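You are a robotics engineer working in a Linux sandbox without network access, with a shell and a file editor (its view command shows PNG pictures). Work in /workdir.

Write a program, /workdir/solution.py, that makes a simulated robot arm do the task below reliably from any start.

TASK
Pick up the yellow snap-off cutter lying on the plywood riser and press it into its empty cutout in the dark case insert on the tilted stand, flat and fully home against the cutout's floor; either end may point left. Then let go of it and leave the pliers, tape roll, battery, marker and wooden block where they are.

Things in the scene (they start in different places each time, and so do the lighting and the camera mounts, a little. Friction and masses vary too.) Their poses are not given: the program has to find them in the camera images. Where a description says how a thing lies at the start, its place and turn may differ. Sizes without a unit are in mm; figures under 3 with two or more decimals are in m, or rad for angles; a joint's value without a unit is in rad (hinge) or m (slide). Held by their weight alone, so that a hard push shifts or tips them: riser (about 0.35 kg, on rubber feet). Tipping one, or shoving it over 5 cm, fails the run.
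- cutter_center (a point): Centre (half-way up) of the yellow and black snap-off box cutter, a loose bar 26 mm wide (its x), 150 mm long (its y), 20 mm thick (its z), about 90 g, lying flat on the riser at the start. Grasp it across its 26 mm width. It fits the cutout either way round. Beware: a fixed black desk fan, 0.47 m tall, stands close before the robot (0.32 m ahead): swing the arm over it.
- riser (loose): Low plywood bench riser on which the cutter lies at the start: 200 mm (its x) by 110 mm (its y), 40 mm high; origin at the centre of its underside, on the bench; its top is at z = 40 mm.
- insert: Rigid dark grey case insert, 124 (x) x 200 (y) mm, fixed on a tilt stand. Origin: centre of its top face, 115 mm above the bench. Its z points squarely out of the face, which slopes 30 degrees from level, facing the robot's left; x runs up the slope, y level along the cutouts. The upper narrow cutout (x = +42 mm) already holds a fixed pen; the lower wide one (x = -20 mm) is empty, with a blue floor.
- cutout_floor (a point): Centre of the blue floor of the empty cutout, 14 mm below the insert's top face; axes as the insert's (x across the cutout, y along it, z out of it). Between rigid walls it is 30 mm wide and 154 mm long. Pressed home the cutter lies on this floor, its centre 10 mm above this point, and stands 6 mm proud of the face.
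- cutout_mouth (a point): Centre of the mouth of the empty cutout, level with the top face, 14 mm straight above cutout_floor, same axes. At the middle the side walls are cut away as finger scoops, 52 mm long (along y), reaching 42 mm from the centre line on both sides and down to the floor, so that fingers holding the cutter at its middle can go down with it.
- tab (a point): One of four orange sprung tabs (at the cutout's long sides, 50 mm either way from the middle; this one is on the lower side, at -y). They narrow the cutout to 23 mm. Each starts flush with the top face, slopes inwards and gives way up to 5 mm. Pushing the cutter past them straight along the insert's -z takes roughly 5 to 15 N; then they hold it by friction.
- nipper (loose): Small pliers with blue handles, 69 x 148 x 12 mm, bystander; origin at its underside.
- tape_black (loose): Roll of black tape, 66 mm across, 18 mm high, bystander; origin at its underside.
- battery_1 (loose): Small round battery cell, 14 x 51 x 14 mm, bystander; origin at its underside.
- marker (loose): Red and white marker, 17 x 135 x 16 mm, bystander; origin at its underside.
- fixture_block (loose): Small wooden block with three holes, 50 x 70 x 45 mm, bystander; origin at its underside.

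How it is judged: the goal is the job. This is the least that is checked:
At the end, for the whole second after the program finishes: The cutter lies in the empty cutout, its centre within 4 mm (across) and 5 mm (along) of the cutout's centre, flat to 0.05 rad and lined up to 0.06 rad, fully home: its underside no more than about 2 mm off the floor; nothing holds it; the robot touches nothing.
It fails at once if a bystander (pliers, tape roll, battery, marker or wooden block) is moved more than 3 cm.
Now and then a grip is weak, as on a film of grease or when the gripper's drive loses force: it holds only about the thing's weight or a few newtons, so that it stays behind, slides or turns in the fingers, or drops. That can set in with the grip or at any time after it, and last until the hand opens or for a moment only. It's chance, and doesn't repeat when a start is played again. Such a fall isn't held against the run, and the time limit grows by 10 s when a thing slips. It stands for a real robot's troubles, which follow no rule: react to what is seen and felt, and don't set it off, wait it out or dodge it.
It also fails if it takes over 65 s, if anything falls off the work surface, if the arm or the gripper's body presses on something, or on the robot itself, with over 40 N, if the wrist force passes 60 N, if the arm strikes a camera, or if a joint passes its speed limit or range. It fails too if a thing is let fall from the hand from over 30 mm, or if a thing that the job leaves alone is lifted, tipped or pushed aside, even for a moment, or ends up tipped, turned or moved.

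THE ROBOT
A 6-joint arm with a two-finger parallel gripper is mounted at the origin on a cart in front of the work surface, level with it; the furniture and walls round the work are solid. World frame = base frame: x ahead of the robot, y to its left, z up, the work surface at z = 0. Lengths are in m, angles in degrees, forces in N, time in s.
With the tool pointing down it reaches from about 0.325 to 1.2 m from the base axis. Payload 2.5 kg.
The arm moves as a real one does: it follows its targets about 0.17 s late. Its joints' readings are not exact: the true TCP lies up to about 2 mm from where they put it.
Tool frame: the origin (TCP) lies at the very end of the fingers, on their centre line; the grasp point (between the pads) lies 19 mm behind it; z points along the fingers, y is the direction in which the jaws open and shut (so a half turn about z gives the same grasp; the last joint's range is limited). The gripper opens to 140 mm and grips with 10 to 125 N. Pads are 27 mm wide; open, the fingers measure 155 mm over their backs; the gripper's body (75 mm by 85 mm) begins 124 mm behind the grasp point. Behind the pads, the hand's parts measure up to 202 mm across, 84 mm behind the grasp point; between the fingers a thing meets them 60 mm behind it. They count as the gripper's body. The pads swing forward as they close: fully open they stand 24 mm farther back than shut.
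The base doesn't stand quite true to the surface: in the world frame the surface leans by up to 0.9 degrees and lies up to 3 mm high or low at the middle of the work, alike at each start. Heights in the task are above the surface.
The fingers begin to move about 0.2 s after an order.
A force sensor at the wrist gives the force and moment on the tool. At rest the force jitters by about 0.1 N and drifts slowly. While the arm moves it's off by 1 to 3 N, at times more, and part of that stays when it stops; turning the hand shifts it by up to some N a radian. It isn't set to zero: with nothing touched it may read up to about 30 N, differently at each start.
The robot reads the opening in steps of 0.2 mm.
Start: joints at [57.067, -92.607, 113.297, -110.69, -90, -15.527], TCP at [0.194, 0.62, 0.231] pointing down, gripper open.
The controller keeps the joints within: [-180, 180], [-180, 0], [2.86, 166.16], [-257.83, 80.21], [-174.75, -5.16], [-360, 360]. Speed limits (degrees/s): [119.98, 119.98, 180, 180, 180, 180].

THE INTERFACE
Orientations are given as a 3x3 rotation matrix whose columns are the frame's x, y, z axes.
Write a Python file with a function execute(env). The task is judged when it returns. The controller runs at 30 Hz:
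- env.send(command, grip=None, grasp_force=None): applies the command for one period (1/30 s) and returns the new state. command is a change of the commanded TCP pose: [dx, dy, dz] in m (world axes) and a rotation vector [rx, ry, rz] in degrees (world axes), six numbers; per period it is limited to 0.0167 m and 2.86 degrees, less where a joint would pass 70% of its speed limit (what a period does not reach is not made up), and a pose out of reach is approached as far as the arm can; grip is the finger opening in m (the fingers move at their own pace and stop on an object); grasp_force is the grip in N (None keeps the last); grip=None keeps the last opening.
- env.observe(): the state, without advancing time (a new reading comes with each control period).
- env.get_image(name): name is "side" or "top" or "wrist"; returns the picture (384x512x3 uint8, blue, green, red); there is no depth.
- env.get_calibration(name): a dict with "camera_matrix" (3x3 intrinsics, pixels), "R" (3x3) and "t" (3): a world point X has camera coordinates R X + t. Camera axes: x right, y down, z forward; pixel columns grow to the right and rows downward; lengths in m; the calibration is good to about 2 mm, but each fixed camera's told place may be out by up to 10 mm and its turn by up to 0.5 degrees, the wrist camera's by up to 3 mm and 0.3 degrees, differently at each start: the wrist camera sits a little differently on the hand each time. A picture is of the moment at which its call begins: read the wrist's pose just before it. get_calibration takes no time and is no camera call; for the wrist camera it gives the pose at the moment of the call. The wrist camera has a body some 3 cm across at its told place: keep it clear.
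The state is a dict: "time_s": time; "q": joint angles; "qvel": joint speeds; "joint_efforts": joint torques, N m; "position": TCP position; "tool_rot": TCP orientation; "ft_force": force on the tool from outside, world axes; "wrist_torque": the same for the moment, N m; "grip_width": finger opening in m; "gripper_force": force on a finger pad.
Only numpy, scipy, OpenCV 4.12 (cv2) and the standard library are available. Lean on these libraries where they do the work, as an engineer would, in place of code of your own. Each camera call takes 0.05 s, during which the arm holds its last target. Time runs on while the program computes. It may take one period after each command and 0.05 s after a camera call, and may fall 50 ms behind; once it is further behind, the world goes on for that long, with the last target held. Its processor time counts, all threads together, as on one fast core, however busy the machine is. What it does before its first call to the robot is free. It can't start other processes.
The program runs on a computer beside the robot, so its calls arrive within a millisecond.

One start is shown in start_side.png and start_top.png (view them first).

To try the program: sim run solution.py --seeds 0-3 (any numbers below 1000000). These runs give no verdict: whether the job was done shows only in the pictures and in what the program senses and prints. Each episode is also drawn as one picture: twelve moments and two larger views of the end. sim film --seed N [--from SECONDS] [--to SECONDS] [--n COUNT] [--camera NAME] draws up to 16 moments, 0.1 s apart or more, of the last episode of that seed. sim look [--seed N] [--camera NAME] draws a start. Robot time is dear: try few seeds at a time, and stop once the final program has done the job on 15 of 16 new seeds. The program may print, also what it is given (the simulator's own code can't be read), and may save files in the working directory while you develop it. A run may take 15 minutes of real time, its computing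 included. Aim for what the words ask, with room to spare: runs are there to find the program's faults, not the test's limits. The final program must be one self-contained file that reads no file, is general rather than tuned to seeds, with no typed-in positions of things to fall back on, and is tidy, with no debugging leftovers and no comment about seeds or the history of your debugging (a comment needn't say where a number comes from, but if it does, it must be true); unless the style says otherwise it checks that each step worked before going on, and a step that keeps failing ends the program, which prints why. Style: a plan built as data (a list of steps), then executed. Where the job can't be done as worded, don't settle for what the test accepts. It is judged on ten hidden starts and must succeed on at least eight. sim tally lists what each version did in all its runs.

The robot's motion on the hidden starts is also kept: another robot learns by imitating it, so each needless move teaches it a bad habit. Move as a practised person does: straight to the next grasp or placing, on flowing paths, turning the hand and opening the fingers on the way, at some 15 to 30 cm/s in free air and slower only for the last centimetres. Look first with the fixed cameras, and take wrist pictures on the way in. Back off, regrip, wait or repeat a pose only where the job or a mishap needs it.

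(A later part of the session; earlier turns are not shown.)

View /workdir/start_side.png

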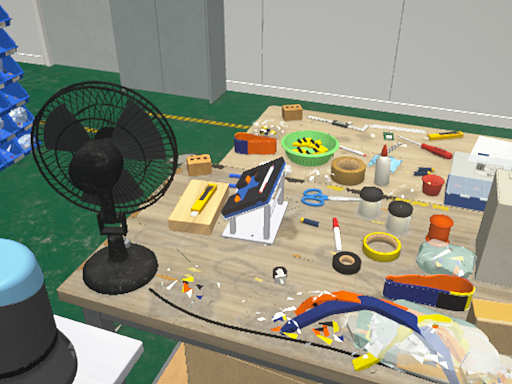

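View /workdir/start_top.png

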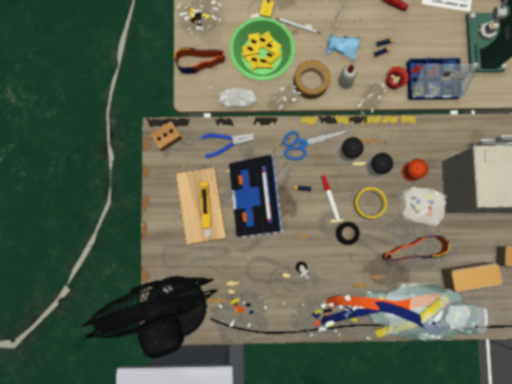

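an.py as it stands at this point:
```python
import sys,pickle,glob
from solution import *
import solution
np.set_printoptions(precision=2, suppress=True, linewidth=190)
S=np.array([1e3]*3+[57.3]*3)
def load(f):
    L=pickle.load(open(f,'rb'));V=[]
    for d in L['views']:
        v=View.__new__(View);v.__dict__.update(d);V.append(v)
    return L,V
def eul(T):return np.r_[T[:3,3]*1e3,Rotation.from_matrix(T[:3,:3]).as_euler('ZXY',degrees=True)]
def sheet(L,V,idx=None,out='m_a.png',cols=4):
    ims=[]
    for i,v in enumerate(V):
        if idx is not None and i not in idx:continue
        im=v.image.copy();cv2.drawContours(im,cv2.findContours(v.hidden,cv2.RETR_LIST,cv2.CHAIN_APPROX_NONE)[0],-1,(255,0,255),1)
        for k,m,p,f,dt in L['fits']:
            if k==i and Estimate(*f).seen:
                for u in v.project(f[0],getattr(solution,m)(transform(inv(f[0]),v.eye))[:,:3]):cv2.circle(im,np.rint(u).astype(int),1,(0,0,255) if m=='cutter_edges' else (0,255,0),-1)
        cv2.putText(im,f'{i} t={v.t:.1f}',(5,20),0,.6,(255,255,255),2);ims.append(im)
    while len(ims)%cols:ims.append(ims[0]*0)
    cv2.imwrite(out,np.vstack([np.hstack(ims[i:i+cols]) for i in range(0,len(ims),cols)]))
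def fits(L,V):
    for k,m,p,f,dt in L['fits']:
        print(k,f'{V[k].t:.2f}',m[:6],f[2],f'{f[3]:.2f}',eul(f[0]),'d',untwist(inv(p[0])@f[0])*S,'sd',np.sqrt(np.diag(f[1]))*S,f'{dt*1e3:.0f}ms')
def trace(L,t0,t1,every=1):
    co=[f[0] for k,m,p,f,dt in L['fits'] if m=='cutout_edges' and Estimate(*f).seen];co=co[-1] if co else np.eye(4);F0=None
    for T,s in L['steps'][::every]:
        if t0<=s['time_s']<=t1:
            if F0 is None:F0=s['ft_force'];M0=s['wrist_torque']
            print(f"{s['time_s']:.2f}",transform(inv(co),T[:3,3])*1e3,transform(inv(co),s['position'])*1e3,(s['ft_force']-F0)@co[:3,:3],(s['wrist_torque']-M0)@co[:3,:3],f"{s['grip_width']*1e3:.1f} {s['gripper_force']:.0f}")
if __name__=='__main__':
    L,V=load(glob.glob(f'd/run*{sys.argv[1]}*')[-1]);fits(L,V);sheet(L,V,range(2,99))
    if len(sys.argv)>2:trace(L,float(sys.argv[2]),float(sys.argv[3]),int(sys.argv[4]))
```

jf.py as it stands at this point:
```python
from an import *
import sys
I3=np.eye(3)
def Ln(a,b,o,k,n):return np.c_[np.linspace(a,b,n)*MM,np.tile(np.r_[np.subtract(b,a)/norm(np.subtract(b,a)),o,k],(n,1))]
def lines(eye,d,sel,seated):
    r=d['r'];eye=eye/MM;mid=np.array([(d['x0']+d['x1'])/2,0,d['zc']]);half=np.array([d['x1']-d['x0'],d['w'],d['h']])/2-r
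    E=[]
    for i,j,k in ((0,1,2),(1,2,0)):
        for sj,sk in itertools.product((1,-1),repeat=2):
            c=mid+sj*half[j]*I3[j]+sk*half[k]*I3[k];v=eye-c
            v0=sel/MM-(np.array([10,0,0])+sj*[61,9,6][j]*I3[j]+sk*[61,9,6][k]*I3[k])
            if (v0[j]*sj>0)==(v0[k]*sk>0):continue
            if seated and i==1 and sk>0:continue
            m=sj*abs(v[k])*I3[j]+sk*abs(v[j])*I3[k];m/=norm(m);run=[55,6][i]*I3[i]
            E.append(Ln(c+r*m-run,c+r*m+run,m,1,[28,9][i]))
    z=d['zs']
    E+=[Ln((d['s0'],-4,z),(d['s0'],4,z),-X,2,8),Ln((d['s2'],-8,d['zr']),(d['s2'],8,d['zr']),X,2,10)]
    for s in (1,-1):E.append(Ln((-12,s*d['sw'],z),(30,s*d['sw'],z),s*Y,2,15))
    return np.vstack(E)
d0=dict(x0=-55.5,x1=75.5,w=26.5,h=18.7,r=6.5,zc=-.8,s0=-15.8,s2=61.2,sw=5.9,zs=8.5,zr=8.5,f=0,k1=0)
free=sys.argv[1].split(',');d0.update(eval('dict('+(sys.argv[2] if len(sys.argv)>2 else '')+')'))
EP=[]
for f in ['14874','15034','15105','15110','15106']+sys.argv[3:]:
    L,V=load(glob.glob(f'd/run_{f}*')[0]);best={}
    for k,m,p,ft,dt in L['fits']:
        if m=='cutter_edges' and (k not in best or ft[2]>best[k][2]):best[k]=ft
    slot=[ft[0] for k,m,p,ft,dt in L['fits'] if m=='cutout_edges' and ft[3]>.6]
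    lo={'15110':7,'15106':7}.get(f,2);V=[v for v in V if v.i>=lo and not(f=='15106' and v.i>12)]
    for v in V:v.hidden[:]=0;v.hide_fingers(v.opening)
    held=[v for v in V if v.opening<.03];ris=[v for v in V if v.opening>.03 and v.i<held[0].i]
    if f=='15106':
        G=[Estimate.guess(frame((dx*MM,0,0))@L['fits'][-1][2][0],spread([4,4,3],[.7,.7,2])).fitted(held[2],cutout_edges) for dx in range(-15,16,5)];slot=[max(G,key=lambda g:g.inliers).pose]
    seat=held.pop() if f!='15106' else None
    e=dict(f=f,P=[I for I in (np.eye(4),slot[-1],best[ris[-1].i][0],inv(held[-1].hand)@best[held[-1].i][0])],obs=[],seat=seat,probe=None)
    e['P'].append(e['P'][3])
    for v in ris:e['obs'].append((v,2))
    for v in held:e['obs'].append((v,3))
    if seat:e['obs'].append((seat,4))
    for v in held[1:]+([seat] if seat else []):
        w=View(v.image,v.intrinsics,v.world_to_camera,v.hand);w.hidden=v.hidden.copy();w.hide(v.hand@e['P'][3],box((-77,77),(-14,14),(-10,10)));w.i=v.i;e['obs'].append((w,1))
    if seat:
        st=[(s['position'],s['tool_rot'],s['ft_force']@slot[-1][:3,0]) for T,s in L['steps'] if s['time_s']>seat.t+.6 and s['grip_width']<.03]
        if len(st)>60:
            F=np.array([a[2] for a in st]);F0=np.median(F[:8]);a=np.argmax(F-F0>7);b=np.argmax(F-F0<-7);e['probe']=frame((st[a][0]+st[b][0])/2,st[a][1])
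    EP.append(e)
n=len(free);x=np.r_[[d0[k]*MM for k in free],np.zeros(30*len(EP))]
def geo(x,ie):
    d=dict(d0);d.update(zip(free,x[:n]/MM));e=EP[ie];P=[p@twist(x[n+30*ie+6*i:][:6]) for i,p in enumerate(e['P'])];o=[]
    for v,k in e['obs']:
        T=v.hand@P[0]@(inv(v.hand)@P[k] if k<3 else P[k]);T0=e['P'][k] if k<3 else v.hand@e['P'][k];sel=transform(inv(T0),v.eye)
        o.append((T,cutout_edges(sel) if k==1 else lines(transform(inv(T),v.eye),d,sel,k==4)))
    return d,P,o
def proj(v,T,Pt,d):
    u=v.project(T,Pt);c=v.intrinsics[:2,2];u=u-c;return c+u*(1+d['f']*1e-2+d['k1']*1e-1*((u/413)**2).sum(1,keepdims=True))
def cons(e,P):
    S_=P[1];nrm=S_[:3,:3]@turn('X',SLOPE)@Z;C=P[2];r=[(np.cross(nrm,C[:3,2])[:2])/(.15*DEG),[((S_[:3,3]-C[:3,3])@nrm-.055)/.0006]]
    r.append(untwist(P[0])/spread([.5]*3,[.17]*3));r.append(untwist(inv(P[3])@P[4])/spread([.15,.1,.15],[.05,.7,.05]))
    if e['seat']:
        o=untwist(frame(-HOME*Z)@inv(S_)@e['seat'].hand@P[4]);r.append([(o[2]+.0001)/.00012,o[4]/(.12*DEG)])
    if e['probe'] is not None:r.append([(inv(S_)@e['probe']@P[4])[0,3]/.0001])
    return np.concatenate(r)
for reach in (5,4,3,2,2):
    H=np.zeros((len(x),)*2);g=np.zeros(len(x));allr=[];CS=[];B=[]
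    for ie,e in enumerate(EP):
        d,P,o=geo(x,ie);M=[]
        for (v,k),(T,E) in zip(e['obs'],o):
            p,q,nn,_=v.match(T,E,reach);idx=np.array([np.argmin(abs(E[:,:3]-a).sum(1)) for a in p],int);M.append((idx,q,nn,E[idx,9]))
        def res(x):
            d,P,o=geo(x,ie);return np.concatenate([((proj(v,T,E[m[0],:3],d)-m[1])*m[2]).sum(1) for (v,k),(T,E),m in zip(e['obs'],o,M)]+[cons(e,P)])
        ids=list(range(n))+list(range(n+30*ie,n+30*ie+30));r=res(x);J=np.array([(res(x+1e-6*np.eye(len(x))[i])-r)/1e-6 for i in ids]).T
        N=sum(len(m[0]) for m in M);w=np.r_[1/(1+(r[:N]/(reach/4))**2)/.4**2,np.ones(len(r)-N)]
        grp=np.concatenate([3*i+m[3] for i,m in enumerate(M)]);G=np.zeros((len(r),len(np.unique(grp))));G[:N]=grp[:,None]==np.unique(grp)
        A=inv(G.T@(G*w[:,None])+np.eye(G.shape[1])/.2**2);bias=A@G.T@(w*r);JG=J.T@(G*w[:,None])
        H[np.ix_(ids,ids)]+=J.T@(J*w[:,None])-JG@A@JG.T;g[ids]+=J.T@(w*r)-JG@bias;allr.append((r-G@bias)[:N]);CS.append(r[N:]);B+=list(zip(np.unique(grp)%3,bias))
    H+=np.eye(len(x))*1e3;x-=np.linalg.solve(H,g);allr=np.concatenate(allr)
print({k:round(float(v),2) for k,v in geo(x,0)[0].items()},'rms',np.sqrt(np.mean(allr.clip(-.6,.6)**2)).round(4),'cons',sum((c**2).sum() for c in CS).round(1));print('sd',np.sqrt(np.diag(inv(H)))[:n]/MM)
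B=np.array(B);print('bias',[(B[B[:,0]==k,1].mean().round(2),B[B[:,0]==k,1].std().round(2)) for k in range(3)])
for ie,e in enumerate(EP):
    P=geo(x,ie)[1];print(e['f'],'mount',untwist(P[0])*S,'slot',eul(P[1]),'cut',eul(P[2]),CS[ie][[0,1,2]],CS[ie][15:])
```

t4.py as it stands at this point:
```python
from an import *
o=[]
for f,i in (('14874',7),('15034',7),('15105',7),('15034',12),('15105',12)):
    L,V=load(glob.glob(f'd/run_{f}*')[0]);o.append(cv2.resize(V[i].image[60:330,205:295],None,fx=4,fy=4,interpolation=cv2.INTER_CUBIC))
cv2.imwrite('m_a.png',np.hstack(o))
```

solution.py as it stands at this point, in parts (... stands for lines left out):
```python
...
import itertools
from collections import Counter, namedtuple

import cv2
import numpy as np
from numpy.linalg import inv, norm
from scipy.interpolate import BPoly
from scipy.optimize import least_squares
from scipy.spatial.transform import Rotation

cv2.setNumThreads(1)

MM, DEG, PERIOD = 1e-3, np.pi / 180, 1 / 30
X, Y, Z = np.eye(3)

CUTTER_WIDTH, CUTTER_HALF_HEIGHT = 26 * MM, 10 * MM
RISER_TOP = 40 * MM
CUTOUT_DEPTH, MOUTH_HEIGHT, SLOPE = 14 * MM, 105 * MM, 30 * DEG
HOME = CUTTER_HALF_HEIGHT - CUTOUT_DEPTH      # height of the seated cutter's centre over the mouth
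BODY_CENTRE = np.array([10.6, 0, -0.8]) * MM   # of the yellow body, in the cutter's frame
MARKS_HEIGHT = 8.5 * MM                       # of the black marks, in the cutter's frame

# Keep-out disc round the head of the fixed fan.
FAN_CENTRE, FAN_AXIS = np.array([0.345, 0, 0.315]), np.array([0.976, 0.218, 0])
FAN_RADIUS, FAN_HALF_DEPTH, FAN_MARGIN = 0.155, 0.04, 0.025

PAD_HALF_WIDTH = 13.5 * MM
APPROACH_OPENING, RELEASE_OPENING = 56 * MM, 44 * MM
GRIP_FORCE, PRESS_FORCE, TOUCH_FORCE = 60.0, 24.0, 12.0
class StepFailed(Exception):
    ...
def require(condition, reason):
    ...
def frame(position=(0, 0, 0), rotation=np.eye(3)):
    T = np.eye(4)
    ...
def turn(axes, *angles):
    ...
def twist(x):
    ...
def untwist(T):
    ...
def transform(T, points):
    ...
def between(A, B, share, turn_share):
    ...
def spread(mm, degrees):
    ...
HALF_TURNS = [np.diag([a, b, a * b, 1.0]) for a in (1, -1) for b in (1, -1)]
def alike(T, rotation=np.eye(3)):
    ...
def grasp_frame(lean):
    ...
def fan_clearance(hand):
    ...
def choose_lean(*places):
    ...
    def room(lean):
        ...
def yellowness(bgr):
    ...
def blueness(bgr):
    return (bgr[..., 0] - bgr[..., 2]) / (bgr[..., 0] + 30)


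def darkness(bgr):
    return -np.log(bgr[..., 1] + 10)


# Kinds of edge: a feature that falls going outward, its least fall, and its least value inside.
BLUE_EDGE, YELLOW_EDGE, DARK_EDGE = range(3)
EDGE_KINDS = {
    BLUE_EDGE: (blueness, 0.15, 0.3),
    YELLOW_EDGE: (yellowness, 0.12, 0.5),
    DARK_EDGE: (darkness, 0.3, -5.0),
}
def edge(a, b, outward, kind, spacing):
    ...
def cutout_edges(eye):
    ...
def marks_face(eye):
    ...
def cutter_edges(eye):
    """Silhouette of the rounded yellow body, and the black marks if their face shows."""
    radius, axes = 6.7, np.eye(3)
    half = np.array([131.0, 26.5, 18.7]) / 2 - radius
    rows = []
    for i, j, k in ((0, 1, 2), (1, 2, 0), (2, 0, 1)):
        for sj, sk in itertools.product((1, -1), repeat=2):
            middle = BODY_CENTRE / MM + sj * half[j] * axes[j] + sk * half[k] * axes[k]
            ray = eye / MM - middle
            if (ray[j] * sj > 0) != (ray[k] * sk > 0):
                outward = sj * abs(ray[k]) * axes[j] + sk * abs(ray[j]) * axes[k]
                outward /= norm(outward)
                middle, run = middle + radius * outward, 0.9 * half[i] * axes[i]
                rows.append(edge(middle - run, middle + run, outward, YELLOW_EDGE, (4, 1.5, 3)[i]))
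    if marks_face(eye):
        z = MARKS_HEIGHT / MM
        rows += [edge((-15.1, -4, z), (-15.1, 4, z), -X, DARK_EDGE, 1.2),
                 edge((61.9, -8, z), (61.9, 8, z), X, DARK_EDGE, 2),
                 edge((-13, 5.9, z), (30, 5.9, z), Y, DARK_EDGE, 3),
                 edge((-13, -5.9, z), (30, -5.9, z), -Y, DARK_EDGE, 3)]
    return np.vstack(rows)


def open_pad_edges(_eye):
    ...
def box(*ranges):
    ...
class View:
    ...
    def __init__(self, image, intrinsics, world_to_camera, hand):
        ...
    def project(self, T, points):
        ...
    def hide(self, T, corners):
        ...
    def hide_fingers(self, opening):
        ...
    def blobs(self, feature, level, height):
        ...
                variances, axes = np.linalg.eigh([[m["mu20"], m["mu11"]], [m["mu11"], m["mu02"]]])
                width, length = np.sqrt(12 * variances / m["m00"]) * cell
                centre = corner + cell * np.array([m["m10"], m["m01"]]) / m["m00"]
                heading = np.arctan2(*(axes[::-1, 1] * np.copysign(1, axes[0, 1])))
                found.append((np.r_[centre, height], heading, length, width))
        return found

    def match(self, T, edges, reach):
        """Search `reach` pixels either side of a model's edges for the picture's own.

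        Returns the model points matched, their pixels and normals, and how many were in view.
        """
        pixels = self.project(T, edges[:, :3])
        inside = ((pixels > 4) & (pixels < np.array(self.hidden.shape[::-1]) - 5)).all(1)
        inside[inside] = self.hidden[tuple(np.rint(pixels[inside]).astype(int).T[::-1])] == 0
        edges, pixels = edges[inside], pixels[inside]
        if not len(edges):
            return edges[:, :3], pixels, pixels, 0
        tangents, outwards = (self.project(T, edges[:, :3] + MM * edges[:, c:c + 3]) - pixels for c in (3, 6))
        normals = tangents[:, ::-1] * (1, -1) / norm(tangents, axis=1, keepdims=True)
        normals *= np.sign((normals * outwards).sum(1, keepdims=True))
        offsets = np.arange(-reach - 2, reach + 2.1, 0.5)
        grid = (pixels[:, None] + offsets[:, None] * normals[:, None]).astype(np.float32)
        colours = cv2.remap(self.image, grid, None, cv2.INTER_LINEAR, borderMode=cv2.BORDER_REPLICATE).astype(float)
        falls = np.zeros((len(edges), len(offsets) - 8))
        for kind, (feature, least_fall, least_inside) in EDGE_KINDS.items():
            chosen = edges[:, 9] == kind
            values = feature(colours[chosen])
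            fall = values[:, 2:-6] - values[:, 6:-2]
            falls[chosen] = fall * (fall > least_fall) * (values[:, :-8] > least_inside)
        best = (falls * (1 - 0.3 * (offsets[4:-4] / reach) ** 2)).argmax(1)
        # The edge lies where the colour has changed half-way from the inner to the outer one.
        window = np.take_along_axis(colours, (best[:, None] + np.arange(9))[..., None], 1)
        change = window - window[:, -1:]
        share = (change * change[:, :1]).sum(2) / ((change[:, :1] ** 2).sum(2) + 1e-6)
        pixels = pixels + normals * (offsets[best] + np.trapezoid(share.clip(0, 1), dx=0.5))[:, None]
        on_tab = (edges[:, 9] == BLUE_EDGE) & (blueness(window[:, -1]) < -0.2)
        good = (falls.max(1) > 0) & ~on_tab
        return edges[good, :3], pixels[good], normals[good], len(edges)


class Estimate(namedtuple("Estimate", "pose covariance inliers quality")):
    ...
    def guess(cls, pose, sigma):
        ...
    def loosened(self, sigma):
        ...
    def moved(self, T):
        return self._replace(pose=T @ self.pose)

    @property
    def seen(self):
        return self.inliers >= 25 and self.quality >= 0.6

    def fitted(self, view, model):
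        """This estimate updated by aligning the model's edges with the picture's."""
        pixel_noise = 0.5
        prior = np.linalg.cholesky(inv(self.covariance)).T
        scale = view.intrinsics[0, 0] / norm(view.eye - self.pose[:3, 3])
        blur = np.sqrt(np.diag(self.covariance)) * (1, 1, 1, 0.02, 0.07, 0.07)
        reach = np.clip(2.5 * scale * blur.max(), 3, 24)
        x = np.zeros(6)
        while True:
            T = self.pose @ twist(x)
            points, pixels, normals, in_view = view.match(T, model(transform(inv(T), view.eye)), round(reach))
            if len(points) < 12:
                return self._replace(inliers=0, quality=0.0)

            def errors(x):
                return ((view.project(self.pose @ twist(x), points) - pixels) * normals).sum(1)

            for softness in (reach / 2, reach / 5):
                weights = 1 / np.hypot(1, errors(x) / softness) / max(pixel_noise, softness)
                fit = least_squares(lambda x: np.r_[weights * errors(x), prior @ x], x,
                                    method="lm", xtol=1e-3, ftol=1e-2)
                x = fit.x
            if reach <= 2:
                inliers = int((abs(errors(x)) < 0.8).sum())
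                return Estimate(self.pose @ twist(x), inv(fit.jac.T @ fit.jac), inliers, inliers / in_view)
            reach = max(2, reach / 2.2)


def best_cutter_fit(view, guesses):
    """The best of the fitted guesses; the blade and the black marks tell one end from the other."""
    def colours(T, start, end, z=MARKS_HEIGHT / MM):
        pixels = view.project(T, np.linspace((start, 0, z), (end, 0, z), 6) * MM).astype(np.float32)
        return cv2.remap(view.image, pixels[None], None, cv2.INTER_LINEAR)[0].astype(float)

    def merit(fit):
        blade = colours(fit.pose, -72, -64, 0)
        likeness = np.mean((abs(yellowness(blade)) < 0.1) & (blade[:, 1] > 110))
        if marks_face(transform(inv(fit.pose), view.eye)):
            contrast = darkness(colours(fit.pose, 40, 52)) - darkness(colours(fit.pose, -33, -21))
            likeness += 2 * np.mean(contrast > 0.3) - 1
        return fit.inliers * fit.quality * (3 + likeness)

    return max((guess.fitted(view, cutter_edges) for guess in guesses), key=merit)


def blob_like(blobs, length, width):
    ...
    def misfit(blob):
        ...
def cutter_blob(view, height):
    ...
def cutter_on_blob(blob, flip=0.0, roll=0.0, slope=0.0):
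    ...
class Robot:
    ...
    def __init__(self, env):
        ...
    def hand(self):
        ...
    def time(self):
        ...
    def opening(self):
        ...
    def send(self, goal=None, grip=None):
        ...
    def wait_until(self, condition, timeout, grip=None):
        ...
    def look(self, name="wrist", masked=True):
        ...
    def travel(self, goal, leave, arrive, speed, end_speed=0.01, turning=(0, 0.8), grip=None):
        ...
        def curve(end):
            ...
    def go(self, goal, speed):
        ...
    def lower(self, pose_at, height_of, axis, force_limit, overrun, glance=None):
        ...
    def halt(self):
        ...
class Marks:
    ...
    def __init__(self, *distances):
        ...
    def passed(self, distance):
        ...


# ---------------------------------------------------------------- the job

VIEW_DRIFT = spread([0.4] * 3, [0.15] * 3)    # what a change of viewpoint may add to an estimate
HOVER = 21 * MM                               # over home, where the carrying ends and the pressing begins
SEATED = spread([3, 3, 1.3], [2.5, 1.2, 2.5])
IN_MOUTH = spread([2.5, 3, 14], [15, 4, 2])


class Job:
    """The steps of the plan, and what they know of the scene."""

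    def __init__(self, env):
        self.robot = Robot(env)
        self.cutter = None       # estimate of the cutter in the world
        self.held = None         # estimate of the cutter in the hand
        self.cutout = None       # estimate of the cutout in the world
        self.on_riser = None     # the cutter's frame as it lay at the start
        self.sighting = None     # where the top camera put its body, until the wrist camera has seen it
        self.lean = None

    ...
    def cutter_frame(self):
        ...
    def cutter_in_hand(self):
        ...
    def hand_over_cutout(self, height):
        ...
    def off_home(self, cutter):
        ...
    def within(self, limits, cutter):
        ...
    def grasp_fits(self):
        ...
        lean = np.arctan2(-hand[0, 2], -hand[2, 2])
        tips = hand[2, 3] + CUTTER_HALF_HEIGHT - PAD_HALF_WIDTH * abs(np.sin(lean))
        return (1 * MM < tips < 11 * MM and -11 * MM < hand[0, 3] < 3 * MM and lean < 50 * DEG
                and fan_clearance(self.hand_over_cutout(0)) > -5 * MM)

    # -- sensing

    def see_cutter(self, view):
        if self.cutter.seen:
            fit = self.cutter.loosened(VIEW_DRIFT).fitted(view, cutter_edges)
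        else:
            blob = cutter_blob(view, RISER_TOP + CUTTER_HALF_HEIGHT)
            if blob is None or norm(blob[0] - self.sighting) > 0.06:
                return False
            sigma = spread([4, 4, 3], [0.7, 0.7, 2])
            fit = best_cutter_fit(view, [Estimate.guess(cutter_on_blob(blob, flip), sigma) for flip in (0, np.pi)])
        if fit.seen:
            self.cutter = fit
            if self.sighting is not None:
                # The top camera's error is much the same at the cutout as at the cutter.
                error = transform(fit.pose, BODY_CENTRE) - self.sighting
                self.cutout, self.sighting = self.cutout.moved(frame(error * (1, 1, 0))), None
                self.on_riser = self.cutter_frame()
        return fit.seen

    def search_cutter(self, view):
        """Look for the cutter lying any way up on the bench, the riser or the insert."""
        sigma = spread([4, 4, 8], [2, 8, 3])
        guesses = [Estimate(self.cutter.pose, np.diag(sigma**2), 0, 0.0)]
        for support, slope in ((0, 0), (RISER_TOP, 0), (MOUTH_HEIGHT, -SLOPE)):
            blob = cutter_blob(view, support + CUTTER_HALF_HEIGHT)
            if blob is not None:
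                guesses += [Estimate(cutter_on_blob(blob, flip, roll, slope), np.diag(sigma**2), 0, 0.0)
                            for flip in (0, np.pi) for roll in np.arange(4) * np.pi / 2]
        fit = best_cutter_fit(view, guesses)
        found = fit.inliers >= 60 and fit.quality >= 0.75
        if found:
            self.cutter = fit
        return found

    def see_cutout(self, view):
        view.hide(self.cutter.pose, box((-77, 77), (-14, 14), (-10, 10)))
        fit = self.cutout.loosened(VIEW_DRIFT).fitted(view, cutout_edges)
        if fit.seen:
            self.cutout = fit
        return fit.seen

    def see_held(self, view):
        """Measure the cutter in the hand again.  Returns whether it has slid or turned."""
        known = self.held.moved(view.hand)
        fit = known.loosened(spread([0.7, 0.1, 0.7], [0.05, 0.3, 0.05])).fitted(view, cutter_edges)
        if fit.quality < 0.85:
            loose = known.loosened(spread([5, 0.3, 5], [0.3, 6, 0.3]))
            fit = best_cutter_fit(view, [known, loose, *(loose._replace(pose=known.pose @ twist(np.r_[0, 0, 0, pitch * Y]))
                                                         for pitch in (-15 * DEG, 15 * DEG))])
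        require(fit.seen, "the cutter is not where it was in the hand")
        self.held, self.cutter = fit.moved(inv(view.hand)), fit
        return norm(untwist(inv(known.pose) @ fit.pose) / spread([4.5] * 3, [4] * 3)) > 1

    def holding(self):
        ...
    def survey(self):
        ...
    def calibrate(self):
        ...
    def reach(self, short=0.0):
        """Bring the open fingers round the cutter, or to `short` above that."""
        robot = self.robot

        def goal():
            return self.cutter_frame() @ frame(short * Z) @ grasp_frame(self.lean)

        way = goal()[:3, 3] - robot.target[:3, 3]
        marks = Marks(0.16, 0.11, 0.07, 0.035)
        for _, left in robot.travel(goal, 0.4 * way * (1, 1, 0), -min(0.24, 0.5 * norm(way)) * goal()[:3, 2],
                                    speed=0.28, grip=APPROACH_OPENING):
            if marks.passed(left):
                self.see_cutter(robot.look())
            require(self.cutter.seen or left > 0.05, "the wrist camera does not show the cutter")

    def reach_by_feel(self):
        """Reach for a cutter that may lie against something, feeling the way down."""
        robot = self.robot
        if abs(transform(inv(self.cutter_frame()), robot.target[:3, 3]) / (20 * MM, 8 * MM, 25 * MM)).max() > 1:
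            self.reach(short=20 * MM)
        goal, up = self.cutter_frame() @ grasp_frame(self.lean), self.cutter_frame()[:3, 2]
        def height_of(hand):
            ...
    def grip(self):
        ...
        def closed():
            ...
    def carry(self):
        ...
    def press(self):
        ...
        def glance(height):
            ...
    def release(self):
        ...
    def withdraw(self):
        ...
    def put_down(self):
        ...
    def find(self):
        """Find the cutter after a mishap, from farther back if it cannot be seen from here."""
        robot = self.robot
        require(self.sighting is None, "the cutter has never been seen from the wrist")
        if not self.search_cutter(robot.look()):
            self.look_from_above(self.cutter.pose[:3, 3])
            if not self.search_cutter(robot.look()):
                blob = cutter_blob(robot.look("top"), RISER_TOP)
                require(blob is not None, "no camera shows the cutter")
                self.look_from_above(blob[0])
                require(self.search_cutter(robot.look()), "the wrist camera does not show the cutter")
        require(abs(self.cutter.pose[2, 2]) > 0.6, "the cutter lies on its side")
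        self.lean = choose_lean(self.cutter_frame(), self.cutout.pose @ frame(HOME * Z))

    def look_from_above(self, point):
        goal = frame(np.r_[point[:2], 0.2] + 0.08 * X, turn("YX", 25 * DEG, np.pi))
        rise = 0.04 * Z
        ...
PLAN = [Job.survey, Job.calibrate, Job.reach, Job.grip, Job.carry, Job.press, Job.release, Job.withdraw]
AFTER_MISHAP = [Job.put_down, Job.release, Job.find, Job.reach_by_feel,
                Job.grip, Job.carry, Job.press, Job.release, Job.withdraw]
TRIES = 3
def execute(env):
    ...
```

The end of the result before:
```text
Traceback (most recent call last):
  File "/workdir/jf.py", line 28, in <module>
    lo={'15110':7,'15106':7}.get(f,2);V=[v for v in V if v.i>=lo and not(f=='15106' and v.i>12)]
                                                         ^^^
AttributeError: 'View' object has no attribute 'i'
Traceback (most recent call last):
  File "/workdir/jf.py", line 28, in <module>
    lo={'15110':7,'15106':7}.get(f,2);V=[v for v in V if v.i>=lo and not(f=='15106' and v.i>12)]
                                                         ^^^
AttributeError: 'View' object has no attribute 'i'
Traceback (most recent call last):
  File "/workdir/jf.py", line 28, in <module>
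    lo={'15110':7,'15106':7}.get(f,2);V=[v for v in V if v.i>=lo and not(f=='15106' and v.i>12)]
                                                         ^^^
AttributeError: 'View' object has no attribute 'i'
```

```bash
cd /workdir; sed -i 's/v.__dict__.update(d);V/v.__dict__.update(d);v.i=len(V);V/' an.py
export OMP_NUM_THREADS=1; python3 jf.py x0,x1,w,h,r,zc,s0,s2,sw,zs,zr > o1 & python3 jf.py x0,x1,w,h,r,zc,s0,s2,sw,zs,zr,f,k1 >o2 & python3 jf.py x0,x1,r,s0,s2,sw,zs,zr w=26,h=20,zc=0 > o3; wait; cat o1 o2 o3
```

```text
{'x0': -54.85, 'x1': 75.17, 'w': 25.98, 'h': 14.2, 'r': 2.58, 'zc': -0.15, 's0': -14.65, 's2': 61.97, 'sw': 5.91, 'zs': 9.71, 'zr': 10.27, 'f': 0.0, 'k1': 0.0} rms 0.1672 cons 109.6
sd [0.27 0.17 0.06 0.75 0.58 0.22 0.22 0.2  0.02 0.21 0.3 ]
bias [(np.float64(-0.27), np.float64(0.06)), (np.float64(0.0), np.float64(0.13)), (np.float64(-0.01), np.float64(0.05))]
14874 mount [-0.62 -0.02 -0.43  0.23  0.11 -0.36] slot [ 598.67 -182.08  103.82    5.45  -29.2     0.3 ] cut [534.07   5.19  51.32  22.     0.78   0.05] [-0.39  0.06  0.67] [0.16 0.56]
15034 mount [-0.12 -0.28 -0.21  0.31 -0.08 -0.38] slot [ 455.95 -186.93  104.51   -2.93  -29.2     0.27] cut [568.59 -41.47  51.62  12.6    0.76   0.04] [-0.54  0.03 -0.69] [-1.31  1.41  2.15]
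15105 mount [-1.33 -1.61 -1.76 -0.37  0.48 -0.14] slot [ 507.3  -196.61  102.52  -14.03  -29.2     1.08] cut [534.45   7.09  49.62  -1.76   0.99   0.52] [ 0.02 -1.45  1.95] [ 1.44  0.86 -0.82]
15110 mount [ 0.03  0.03  0.35  0.26  0.19 -0.23] slot [ 586.7  -249.24  103.41   -9.64  -29.36    0.71] cut [492.38 -62.25  51.42 -17.85   0.55   0.6 ] [-0.18 -0.65  0.36] [ 0.16 -1.16 -1.33]
15106 mount [ 0.11  0.07  0.51  0.17 -0.03 -0.39] slot [ 579.54 -218.15  104.17  -14.32  -29.12    0.55] cut [516.47 -19.77  52.74 -22.97   0.81   0.51] [-0.26 -0.66  0.15] []
{'x0': -54.81, 'x1': 75.21, 'w': 25.99, 'h': 14.29, 'r': 2.66, 'zc': -0.1, 's0': -14.63, 's2': 61.99, 'sw': 5.91, 'zs': 9.76, 'zr': 10.31, 'f': 0.13, 'k1': 0.02} rms 0.1678 cons 108.7
sd [0.27 0.18 0.06 0.75 0.58 0.23 0.22 0.2  0.02 0.22 0.3  0.13 0.02]
bias [(np.float64(-0.27), np.float64(0.05)), (np.float64(0.0), np.float64(0.12)), (np.float64(-0.01), np.float64(0.05))]
14874 mount [-0.54  0.03 -0.37  0.24  0.1  -0.35] slot [ 598.38 -182.16  103.6     5.46  -29.21    0.31] cut [533.74   5.1   51.04  22.     0.78   0.07] [-0.46  0.12  0.74] [0.13 0.58]
15034 mount [-0.06 -0.14 -0.15  0.33 -0.09 -0.37] slot [ 455.7  -186.88  104.31   -2.93  -29.19    0.28] cut [568.23 -41.43  51.35  12.62   0.75   0.02] [-0.57 -0.06 -0.57] [-1.37  1.34  2.15]
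15105 mount [-1.31 -1.6  -1.74 -0.35  0.47 -0.13] slot [ 507.05 -196.69  102.27  -14.01  -29.21    1.06] cut [534.19   7.1   49.29  -1.75   0.98   0.52] [ 0.03 -1.37  2.  ] [ 1.49  0.88 -0.82]
15110 mount [ 0.07  0.06  0.53  0.29  0.17 -0.24] slot [ 586.52 -249.27  103.3    -9.65  -29.38    0.71] cut [492.21 -62.15  51.27 -17.85   0.53   0.6 ] [-0.21 -0.61  0.32] [ 0.19 -1.27 -1.33]
15106 mount [ 0.15  0.1   0.73  0.19 -0.04 -0.39] slot [ 579.25 -218.21  103.94  -14.33  -29.11    0.57] cut [516.3  -19.66  52.61 -22.96   0.8    0.52] [-0.29 -0.67 -0.01] []
{'x0': -53.7, 'x1': 75.33, 'w': 26.0, 'h': 20.0, 'r': 6.53, 'zc': 0.0, 's0': -14.17, 's2': 61.62, 'sw': 5.88, 'zs': 10.2, 'zr': 9.52, 'f': 0.0, 'k1': 0.0} rms 0.1732 cons 112.4
sd [0.13 0.11 0.15 0.14 0.14 0.02 0.1  0.17]
bias [(np.float64(-0.27), np.float64(0.06)), (np.float64(-0.05), np.float64(0.13)), (np.float64(-0.02), np.float64(0.05))]
14874 mount [-0.65 -0.11 -0.48  0.25  0.09 -0.36] slot [ 598.73 -182.17  103.85    5.45  -29.25    0.22] cut [533.9    4.98  51.02  22.01   0.66   0.05] [-0.97  0.16  0.9 ] [ 0.03 -1.22]
15034 mount [-0.06 -0.32 -0.21  0.33 -0.11 -0.41] slot [ 456.08 -186.88  104.62   -2.96  -29.27    0.07] cut [568.43 -41.58  51.45  12.61   0.57  -0.17] [-0.95 -0.41 -0.  ] [-1.85 -0.64  2.32]
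15105 mount [-1.29 -1.66 -1.85 -0.33  0.45 -0.15] slot [ 507.29 -196.69  102.55  -13.99  -29.28    1.06] cut [534.29   7.01  49.63  -1.79   0.83   0.73] [-0.43 -0.02  1.52] [ 1.55  0.05 -0.97]
15110 mount [ 0.04  0.01  0.37  0.26  0.18 -0.21] slot [ 586.75 -249.21  103.47   -9.63  -29.34    0.67] cut [492.41 -62.27  51.53 -17.85   0.58   0.6 ] [-0.13 -0.47  0.24] [ 0.21 -1.46 -1.35]
15106 mount [ 0.11  0.06  0.52  0.17 -0.03 -0.38] slot [ 579.54 -218.15  104.19  -14.32  -29.11    0.55] cut [516.48 -19.79  52.82 -22.95   0.82   0.52] [-0.21 -0.63  0.12] []
```

```bash
cd /workdir; python3 - <<'E'
s=open('jf.py').read()
s=s.replace("    for i,j,k in ((0,1,2),(1,2,0)):\n","    for i,j,k in ((0,1,2),(1,2,0)):\n        r=d['re' if i else 'r'];half=np.array([d['x1']-d['x0'],d['w'],d['he' if i else 'h']])/2-r\n")
s=s.replace("f=0,k1=0","f=0,k1=0,re=3,he=16")
s=s.replace("n=len(free);","""for f,st,c0,s0 in (('d/ex_5375.pkl',1,(534.3,5.8,52,22.1),(598.5,-181.1,104.1,5.5)),('d/ex_6246.pkl',2,(608.3,-23.2,52,-8.6),(598.3,-263.2,103.7,-15.6))):
    class Env:
        def observe(s):return s.s
        def get_image(s,n):return s.im
        def get_calibration(s,n):return s.c
    dd=pickle.load(open(f'd/start{st}.pkl','rb'));en=Env();en.s=dd['s'];en.im,en.c=dd['wrist'];j=Job(en);j.calibrate();V=[]
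    for tag,en.im,en.c,en.s in pickle.load(open(f,'rb'))[4]:V.append(j.robot.look())
    e=dict(f=f,P=[np.eye(4),frame(np.array(s0[:3])*MM,turn('ZX',s0[3]*DEG,-29.3*DEG)),frame(np.array(c0[:3])*MM,turn('Z',c0[3]*DEG)),np.eye(4),np.eye(4)],seat=None,probe=None,obs=[(v,2) for v in V[1:9]]+[(v,1) for v in V[8:]]);EP.append(e)
n=len(free);""")
open('jf.py','w').write(s)
E
export OMP_NUM_THREADS=1; python3 jf.py x0,x1,w,h,r,zc,s0,s2,sw,zs,zr,re,he > o1 & python3 jf.py x0,x1,h,r,s0,s2,sw,zs,zr,re,he w=26,zc=0 >o2 &  wait; cat o1 o2
```

```text
{'x0': -53.51, 'x1': 74.45, 'w': 26.15, 'h': 19.92, 'r': 6.59, 'zc': 0.13, 's0': -14.77, 's2': 61.56, 'sw': 5.91, 'zs': 9.63, 'zr': 9.56, 'f': 0.0, 'k1': 0.0, 're': -1.19, 'he': 11.99} rms 0.1584 cons 126.9
sd [0.43 0.24 0.07 3.   1.81 0.2  0.18 0.18 0.02 0.18 0.27 1.09 0.85]
bias [(np.float64(-0.27), np.float64(0.06)), (np.float64(-0.01), np.float64(0.13)), (np.float64(-0.01), np.float64(0.05))]
14874 mount [-0.62 -0.09 -0.44  0.22  0.12 -0.37] slot [ 598.63 -182.18  103.81    5.43  -29.2     0.31] cut [534.     5.09  51.23  21.98   0.82   0.05] [-0.19  0.06  0.83] [0.11 0.34]
15034 mount [-0.07 -0.43 -0.22  0.31 -0.08 -0.42] slot [ 455.87 -187.07  104.6    -2.98  -29.2     0.25] cut [568.46 -41.66  51.57  12.58   0.83  -0.02] [-0.04 -0.12 -0.4 ] [-0.96  0.89  1.75]
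15105 mount [-1.3  -1.81 -1.83 -0.35  0.47 -0.18] slot [ 507.15 -196.85  102.55  -14.07  -29.2     1.07] cut [534.51   6.88  49.69  -1.8    1.04   0.53] [ 0.36 -1.32  1.91] [ 1.4   0.69 -0.64]
15110 mount [ 0.03  0.    0.36  0.25  0.17 -0.22] slot [ 586.77 -249.22  103.5    -9.64  -29.33    0.67] cut [492.55 -62.32  51.59 -17.86   0.59   0.56] [-0.18 -0.7   0.19] [ 0.04 -1.11 -1.1 ]
15106 mount [ 0.11  0.06  0.52  0.17 -0.02 -0.38] slot [ 579.56 -218.13  104.22  -14.32  -29.09    0.54] cut [516.63 -19.85  52.9  -22.96   0.83   0.49] [-0.26 -0.72  0.07] []
d/ex_5375.pkl mount [-0.37  0.49 -0.23  0.22  0.18 -0.29] slot [ 598.22 -181.4   103.87    5.46  -29.11    0.38] cut [534.02   5.68  52.02  22.09   0.89   0.09] [-0.45  0.1   0.18] []
d/ex_6246.pkl mount [-0.2   0.26  0.1   0.41  0.15 -0.27] slot [ 597.1  -263.57  103.16  -15.68  -29.14    0.79] cut [607.49 -23.18  52.08  -8.65   0.92   0.57] [-0.09 -0.05  0.38] []
{'x0': -53.66, 'x1': 74.42, 'w': 26.0, 'h': 14.62, 'r': 3.16, 'zc': 0.0, 's0': -14.84, 's2': 61.54, 'sw': 5.91, 'zs': 9.52, 'zr': 9.5, 'f': 0.0, 'k1': 0.0, 're': -0.93, 'he': 12.16} rms 0.1593 cons 126.1
sd [0.32 0.24 2.27 1.31 0.13 0.17 0.02 0.09 0.24 1.02 0.81]
bias [(np.float64(-0.27), np.float64(0.06)), (np.float64(-0.03), np.float64(0.13)), (np.float64(-0.01), np.float64(0.05))]
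14874 mount [-0.6  -0.1  -0.42  0.22  0.12 -0.36] slot [ 598.67 -182.13  103.89    5.43  -29.18    0.29] cut [534.12   5.13  51.42  21.99   0.84   0.02] [-0.12  0.06  0.75] [0.29 0.32]
15034 mount [-0.07 -0.39 -0.21  0.32 -0.08 -0.41] slot [ 455.96 -186.98  104.65   -2.98  -29.18    0.22] cut [568.59 -41.59  51.74  12.59   0.83  -0.05] [-0.02 -0.09 -0.46] [-0.79  0.96  1.77]
15105 mount [-1.32 -1.79 -1.83 -0.35  0.47 -0.17] slot [ 507.23 -196.8   102.61  -14.07  -29.18    1.04] cut [534.62   6.9   49.83  -1.79   1.06   0.49] [ 0.41 -1.37  1.82] [ 1.54  0.8  -0.61]
15110 mount [ 0.04  0.    0.37  0.25  0.15 -0.21] slot [ 586.84 -249.16  103.57   -9.63  -29.32    0.63] cut [492.59 -62.33  51.68 -17.84   0.6    0.53] [-0.23 -0.73  0.12] [ 0.2  -1.14 -1.15]
15106 mount [ 0.11  0.05  0.52  0.17 -0.02 -0.38] slot [ 579.56 -218.14  104.24  -14.33  -29.08    0.54] cut [516.67 -19.88  52.99 -22.97   0.84   0.47] [-0.32 -0.76  0.  ] []
d/ex_5375.pkl mount [-0.36  0.51 -0.16  0.22  0.18 -0.28] slot [ 598.27 -181.32  103.96    5.46  -29.09    0.37] cut [534.1    5.74  52.2   22.09   0.9    0.07] [-0.43  0.03  0.1 ] []
d/ex_6246.pkl mount [-0.22  0.31  0.14  0.41  0.15 -0.26] slot [ 597.21 -263.5   103.2   -15.67  -29.14    0.78] cut [607.62 -23.15  52.22  -8.64   0.91   0.55] [-0.2  -0.14  0.29] []
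```

```bash
cd /workdir; export OMP_NUM_THREADS=1; sed -e "s/d\['re' if i else 'r'\]/d['r']/; s/d\['he' if i else 'h'\]/d['h']/; s/d\['zr'\]/d['zs']/g" jf.py > jf1.py; python3 jf1.py x0,x1,h,r,s0,s2,sw,zs w=26,zc=0 | head -3
python3 - <<'E'
s=open('solution.py').read()
a=s.index('    def match(self');b=s.index('def best_cutter_fit')
m=s[a:b]
m=m.replace('''        Returns the model points matched, their pixels and normals, and how many were in view.''','''        Returns the model's rows that are in view, which of them matched, and the pixels and
        normals of those.''')
m=m.replace("return edges[:, :3], pixels, pixels, 0","return edges, np.zeros(0, bool), pixels, pixels")
m=m.replace("return edges[good, :3], pixels[good], normals[good], len(edges)","return edges, good, pixels[good], normals[good]")
m=m.replace("for kind, (feature, least_fall, least_inside) in","for kind, (feature, least_fall, least_inside, _) in")
m=m[:m.index("    def fitted")]+'''    def fitted(self, view, model):
        """This estimate updated by aligning the model's edges with the picture's.

        Lighting makes each kind of edge look a little thick or thin, so that is fitted too.
        The quality is the share of edge points matched, lengthwise and crosswise ones counting alike.
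        """
        pixel_noise, swell_noise = 0.5, 0.15
        prior = block_diag(np.linalg.cholesky(inv(self.covariance)).T, np.eye(len(EDGE_KINDS)) / swell_noise)
        usual_swell = np.array([kind.swell for kind in EDGE_KINDS.values()])
        scale = view.intrinsics[0, 0] / norm(view.eye - self.pose[:3, 3])
        blur = np.sqrt(np.diag(self.covariance)) * (1, 1, 1, 0.02, 0.07, 0.07)
        reach = np.clip(2.5 * scale * blur.max(), 3, 24)
        x = np.zeros(len(prior))
        while True:
            T = self.pose @ twist(x[:6])
            edges, matched, pixels, normals = view.match(T, model(transform(inv(T), view.eye)), round(reach))
            if matched.sum() < 12:
                return self._replace(inliers=0, quality=0.0)
            points, kinds = edges[matched, :3], edges[matched, 9].astype(int)

            def errors(x):
                offsets = view.project(self.pose @ twist(x[:6]), points) - pixels
                return (offsets * normals).sum(1) + (usual_swell + x[6:])[kinds]

            for softness in (reach / 2, reach / 5):
                weights = 1 / np.hypot(1, errors(x) / softness) / max(pixel_noise, softness)
                fit = least_squares(lambda x: np.r_[weights * errors(x), prior @ x], x,
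                                    method="lm", xtol=1e-3, ftol=1e-2)
                x = fit.x
            if reach <= 2:
                break
            reach = max(2, reach / 2.2)
        matched[matched] = abs(errors(x)) < 0.8
        lengthwise = abs(edges[:, 3]) > 0.5
        quality = np.mean([matched[part].sum() / max(12, part.sum()) for part in (lengthwise, ~lengthwise)])
        return Estimate(self.pose @ twist(x[:6]), inv(fit.jac.T @ fit.jac)[:6, :6], matched.sum(), quality)


'''
s=s[:a]+m+s[b:]
s=s.replace("from scipy.optimize","from scipy.linalg import block_diag\nfrom scipy.optimize")
a=s.index("# Kinds of edge");b=s.index("def edge(")
s=s[:a]+'''# Across an edge a feature falls going outward; `swell` is how many pixels too far out it looks.
EdgeKind = namedtuple("EdgeKind", "feature least_fall least_inside swell")
BLUE_EDGE, YELLOW_EDGE, DARK_EDGE = range(3)
EDGE_KINDS = {
    BLUE_EDGE: EdgeKind(blueness, 0.15, 0.3, 0.27),
    YELLOW_EDGE: EdgeKind(yellowness, 0.12, 0.5, 0.0),
    DARK_EDGE: EdgeKind(darkness, 0.3, -5.0, 0.0),
}


'''+s[b:]
open('solution.py','w').write(s)
E
```

```text
{'x0': -54.59, 'x1': 75.27, 'w': 26.0, 'h': 15.0, 'r': 3.09, 'zc': 0.0, 's0': -14.68, 's2': 61.69, 'sw': 5.91, 'zs': 9.74, 'zr': 8.5, 'f': 0.0, 'k1': 0.0, 're': 3.0, 'he': 16.0} rms 0.1602 cons 127.0
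sd [0.15 0.1  0.47 0.35 0.12 0.11 0.02 0.07]
bias [(np.float64(-0.27), np.float64(0.06)), (np.float64(-0.02), np.float64(0.14)), (np.float64(-0.01), np.float64(0.05))]
```

```bash
cd /workdir; python3 - <<'E'
s=open('solution.py').read()
def rep(a,b):
    global s
    assert a in s,a
    s=s.replace(a,b)
rep("[10.6, 0, -0.8]) * MM  ","[10.35, 0, 0]) * MM    ");rep("MARKS_HEIGHT = 8.5","MARKS_HEIGHT = 9.7");rep("-15.1","-14.7");rep("61.9","61.7")
rep("radius, axes = 6.7","radius, axes = 3.1");rep("[131.0, 26.5, 18.7]","[129.9, 26.0, 15.0]");rep("0.9 * half[i] * axes[i]","(0.92, 0.7, 0.8)[i] * half[i] * axes[i]")
rep("edge((-13, 5.9, z)","edge((-12, 5.9, z)");rep("edge((-13, -5.9, z)","edge((-12, -5.9, z)")
rep("self.inliers >= 25 and self.quality >= 0.6","self.inliers >= 25 and self.quality >= 0.68")
a=s.index("    def see_cutter(");b=s.index("    def search_cutter")
s=s[:a]+'''    def hide_rim(self, view, cutter):
        """Where the cutter is down in the cutout, the rim covers the foot of its end."""
        if self.within(DOWN_IN_CUTOUT, cutter):
            view.hide(self.cutout.pose, box((76, 100), (-20, 20), (0,)))

    def see_cutter(self, view):
        """Refine the resting cutter's pose; if it is not yet well known, start from its outline."""
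        self.hide_rim(view, self.cutter.pose)
        guesses = [self.cutter.loosened(VIEW_DRIFT)] if self.cutter.seen else []
        if self.on_riser is None and self.cutter.quality < 0.9:
            blob = cutter_blob(view, RISER_TOP + CUTTER_HALF_HEIGHT)
            if blob is not None and norm(blob[0] - self.sighting) < 0.06:
                guesses += [Estimate.guess(cutter_on_blob(blob, flip), spread([4, 4, 3], [0.7, 0.7, 2]))
                            for flip in (0, np.pi)]
        fit = best_cutter_fit(view, guesses) if guesses else self.cutter
        if fit.seen:
            self.cutter = fit
        return fit.seen

'''+s[b:]
rep('''        fit = self.cutout.loosened(VIEW_DRIFT).fitted(view, cutout_edges)
''','''        known = self.cutout.loosened(VIEW_DRIFT)
        shifts = (0,) if known.seen else (0, -8 * MM, 8 * MM)
        fit = max((known.moved(frame(shift * X)).fitted(view, cutout_edges) for shift in shifts),
                  key=lambda fit: fit.quality)
''')
rep('''        fit = known.loosened(spread([0.7, 0.1, 0.7], [0.05, 0.3, 0.05])).fitted(view, cutter_edges)
        if fit.quality < 0.85:
            loose = known.loosened(spread([5, 0.3, 5], [0.3, 6, 0.3]))
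            fit = best_cutter_fit(view, [known, loose, *(loose._replace(pose=known.pose @ twist(np.r_[0, 0, 0, pitch * Y]))
                                                         for pitch in (-15 * DEG, 15 * DEG))])
''','''        self.hide_rim(view, known.pose)
        near = known.loosened(spread([0.4, 0.1, 0.4], [0.05, 0.3, 0.05]))
        fit = near.fitted(view, cutter_edges)
        if fit.quality < 0.85:
            far = known.loosened(spread([3, 0.3, 3], [0.3, 4, 0.3]))
            slides = [(0, 0), (-6, 0), (6, 0), (0, -10), (0, 10), (0, -22), (0, 22)]
            fit = best_cutter_fit(view, [near] + [far._replace(pose=far.pose @ twist(spread([0, 0, z], [0, pitch, 0])))
                                                  for z, pitch in slides])
''')
rep('''IN_MOUTH =''','''DOWN_IN_CUTOUT = spread([8, 8, 12], [20, 8, 8])
IN_MOUTH =''')
rep("where the top camera put its body, until the wrist camera has seen it","where the top camera put its body")
rep('''"the wrist camera does not show the cutter")

    def reach_by_feel''','''"the wrist camera does not show the cutter")
        if self.on_riser is None:
            self.on_riser = self.cutter_frame()
            # The top camera's error is much the same at the cutout as at the cutter.
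            error = transform(self.cutter.pose, BODY_CENTRE) - self.sighting
            self.cutout = self.cutout.moved(frame(error * (1, 1, 0)))

    def reach_by_feel''')
rep("Marks(0.16, 0.11, 0.07, 0.035)","Marks(0.14, 0.10, 0.065, 0.035)")
rep('''        require(self.sighting is None, "the cutter has never been seen from the wrist")\n''','')
open('solution.py','w').write(s)
E
cat > rp.py <<'E'
from an import *
import time
class Env:
    def observe(s):return dict(position=np.zeros(3),tool_rot=np.eye(3))
def replay(f,verbose=False):
    L,V=load(glob.glob(f'd/run_{f}*')[0]);j=Job(Env())
    for v in V[2:]:v.hidden[:]=0;v.hide_fingers(v.opening)
    j.robot.look=lambda *a:V[0];j.survey();out=[];seat=None;rel=[e[1] for e in L['ev'] if e[0]=='release']
    lo=7 if f in('15110','15106') else 0
    for v in V[2:]:
        t=time.process_time()
        if v.opening>.03:
            ok=j.see_cutter(v);out.append(f'c{j.cutter.quality:.2f}' if ok else 'c-')
            if j.held is not None:out.append(str(j.off_home(j.cutter.pose)*S));break
        elif v.i>=lo:
            if j.held is None:
                j.on_riser=j.cutter_frame();j.cutout=j.cutout.moved(frame((transform(j.cutter.pose,BODY_CENTRE)-j.sighting)*(1,1,0)))
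                st=[s for T,s in L['steps'] if s['time_s']<v.t and s['grip_width']>.03][-1]
                j.held=Estimate(inv(frame(st['position'],st['tool_rot']))@j.cutter.pose,np.diag(spread([1,1,1.5],[.4,.5,.4])**2),0,0)
            pre=j.held;j.see_held(v);out.append(f'h{j.cutter.quality:.2f}')
            if j.off_home(j.cutter.pose)[2]<.005 and j.within(DOWN_IN_CUTOUT,j.cutter.pose):
                seat=v;a=j.off_home(v.hand@pre.pose)*S;b=j.off_home(j.cutter.pose)*S;px=np.nan
                st=[(s['position'],s['tool_rot'],s['ft_force']@j.cutout.pose[:3,0]) for T,s in L['steps'] if s['time_s']>seat.t+.6 and s['grip_width']<.03]
                if len(st)>60 and any(e[0]=='walls' for e in L['ev']) or f=='15034':
                    F=np.array([q[2] for q in st]);F0=np.median(F[:8]);i=np.argmax(F-F0>7);k=np.argmax(F-F0<-7);px=j.off_home(frame((st[i][0]+st[k][0])/2,st[i][1])@pre.pose)[0]*1e3
                out.append(f'\n    lean {j.lean/DEG:.0f} probe x {px:.2f} pre {a} post {b}\n   ')
            else:out.append(f's{j.cutout.quality:.2f}' if j.see_cutout(v) else 's-')
        out.append(f'({(time.process_time()-t)*1e3:.0f})')
    print(f,*out)
if __name__=='__main__':
  for f in sys.argv[1:]:replay(f)
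E
python3 rp.py 14874 15034 15105 15110 15106
```

```text
14874 c0.82 (33) c0.85 (37) c0.98 (36) c0.99 (7) h0.95 s- (12) h0.98 s0.86 (45) h0.93 s0.82 (14) h0.95 s0.87 (13) h0.95 s0.88 (13) h1.00 s0.86 (14) h0.97 
    lean 30 probe x nan pre [-0.48 -0.25 -0.24 -0.23  0.61  0.08] post [-0.89 -0.18 -0.44 -0.24  0.12  0.07]
    (8) c0.96 [-0.83  0.38 -0.59 -0.3   0.19  0.02]
15034 c0.99 (34) c0.95 (8) c0.97 (8) c0.99 (8) h0.96 s- (14) h0.98 s0.82 (47) h1.00 s0.80 (15) h0.97 s0.80 (15) h0.98 s0.82 (15) h0.97 s0.83 (15) h0.99 
    lean 35 probe x 1.19 pre [-0.68 -0.25  0.48 -0.34  0.75  0.19] post [-1.11 -0.25  0.23 -0.32  0.03  0.17]
    (8) c0.99 [-0.93  0.43 -0.08 -0.32  0.11  0.03]
15105 c0.99 (32) c0.96 (8) c0.98 (9) c0.99 (8) h0.98 s- (13) h1.00 s0.85 (54) h1.00 s0.86 (16) h0.99 s0.89 (16) h0.98 s0.91 (15) h0.88 s0.84 (15) h0.92 
    lean 25 probe x -0.78 pre [ 0.83 -0.02 -0.82 -0.61  0.4   0.09] post [ 0.31 -0.04 -1.1  -0.61  0.67  0.09]
    (9) c0.96 [-0.28  0.67 -0.78 -0.51  0.83 -0.09]
15110 c0.87 (32) c1.00 (44) c0.98 (8) c0.98 (8) (0) c- (7) h0.95 s- (13) h0.98 s0.89 (47) h0.98 s0.90 (15) h0.97 s0.91 (15) h1.00 s0.93 (16) h0.95 s0.90 (15) h1.00 
    lean 25 probe x -0.66 pre [ 0.98 -0.05 -0.94 -0.27  0.24  0.12] post [ 0.78 -0.06 -0.94 -0.27  0.    0.1 ]
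    (10) c0.98 [ 0.75  0.47 -0.11 -0.37  0.33  0.04]
15106 c- (30) c0.99 (32) c0.98 (8) c0.98 (8) (0) c- (8) h0.96 s- (132) h0.97 s0.90 (44) h0.97 s0.90 (14) h0.96 s0.92 (15) h0.97 s0.92 (15) c- [-20.96  13.15  62.46  -1.1   -0.26  -0.46]
```

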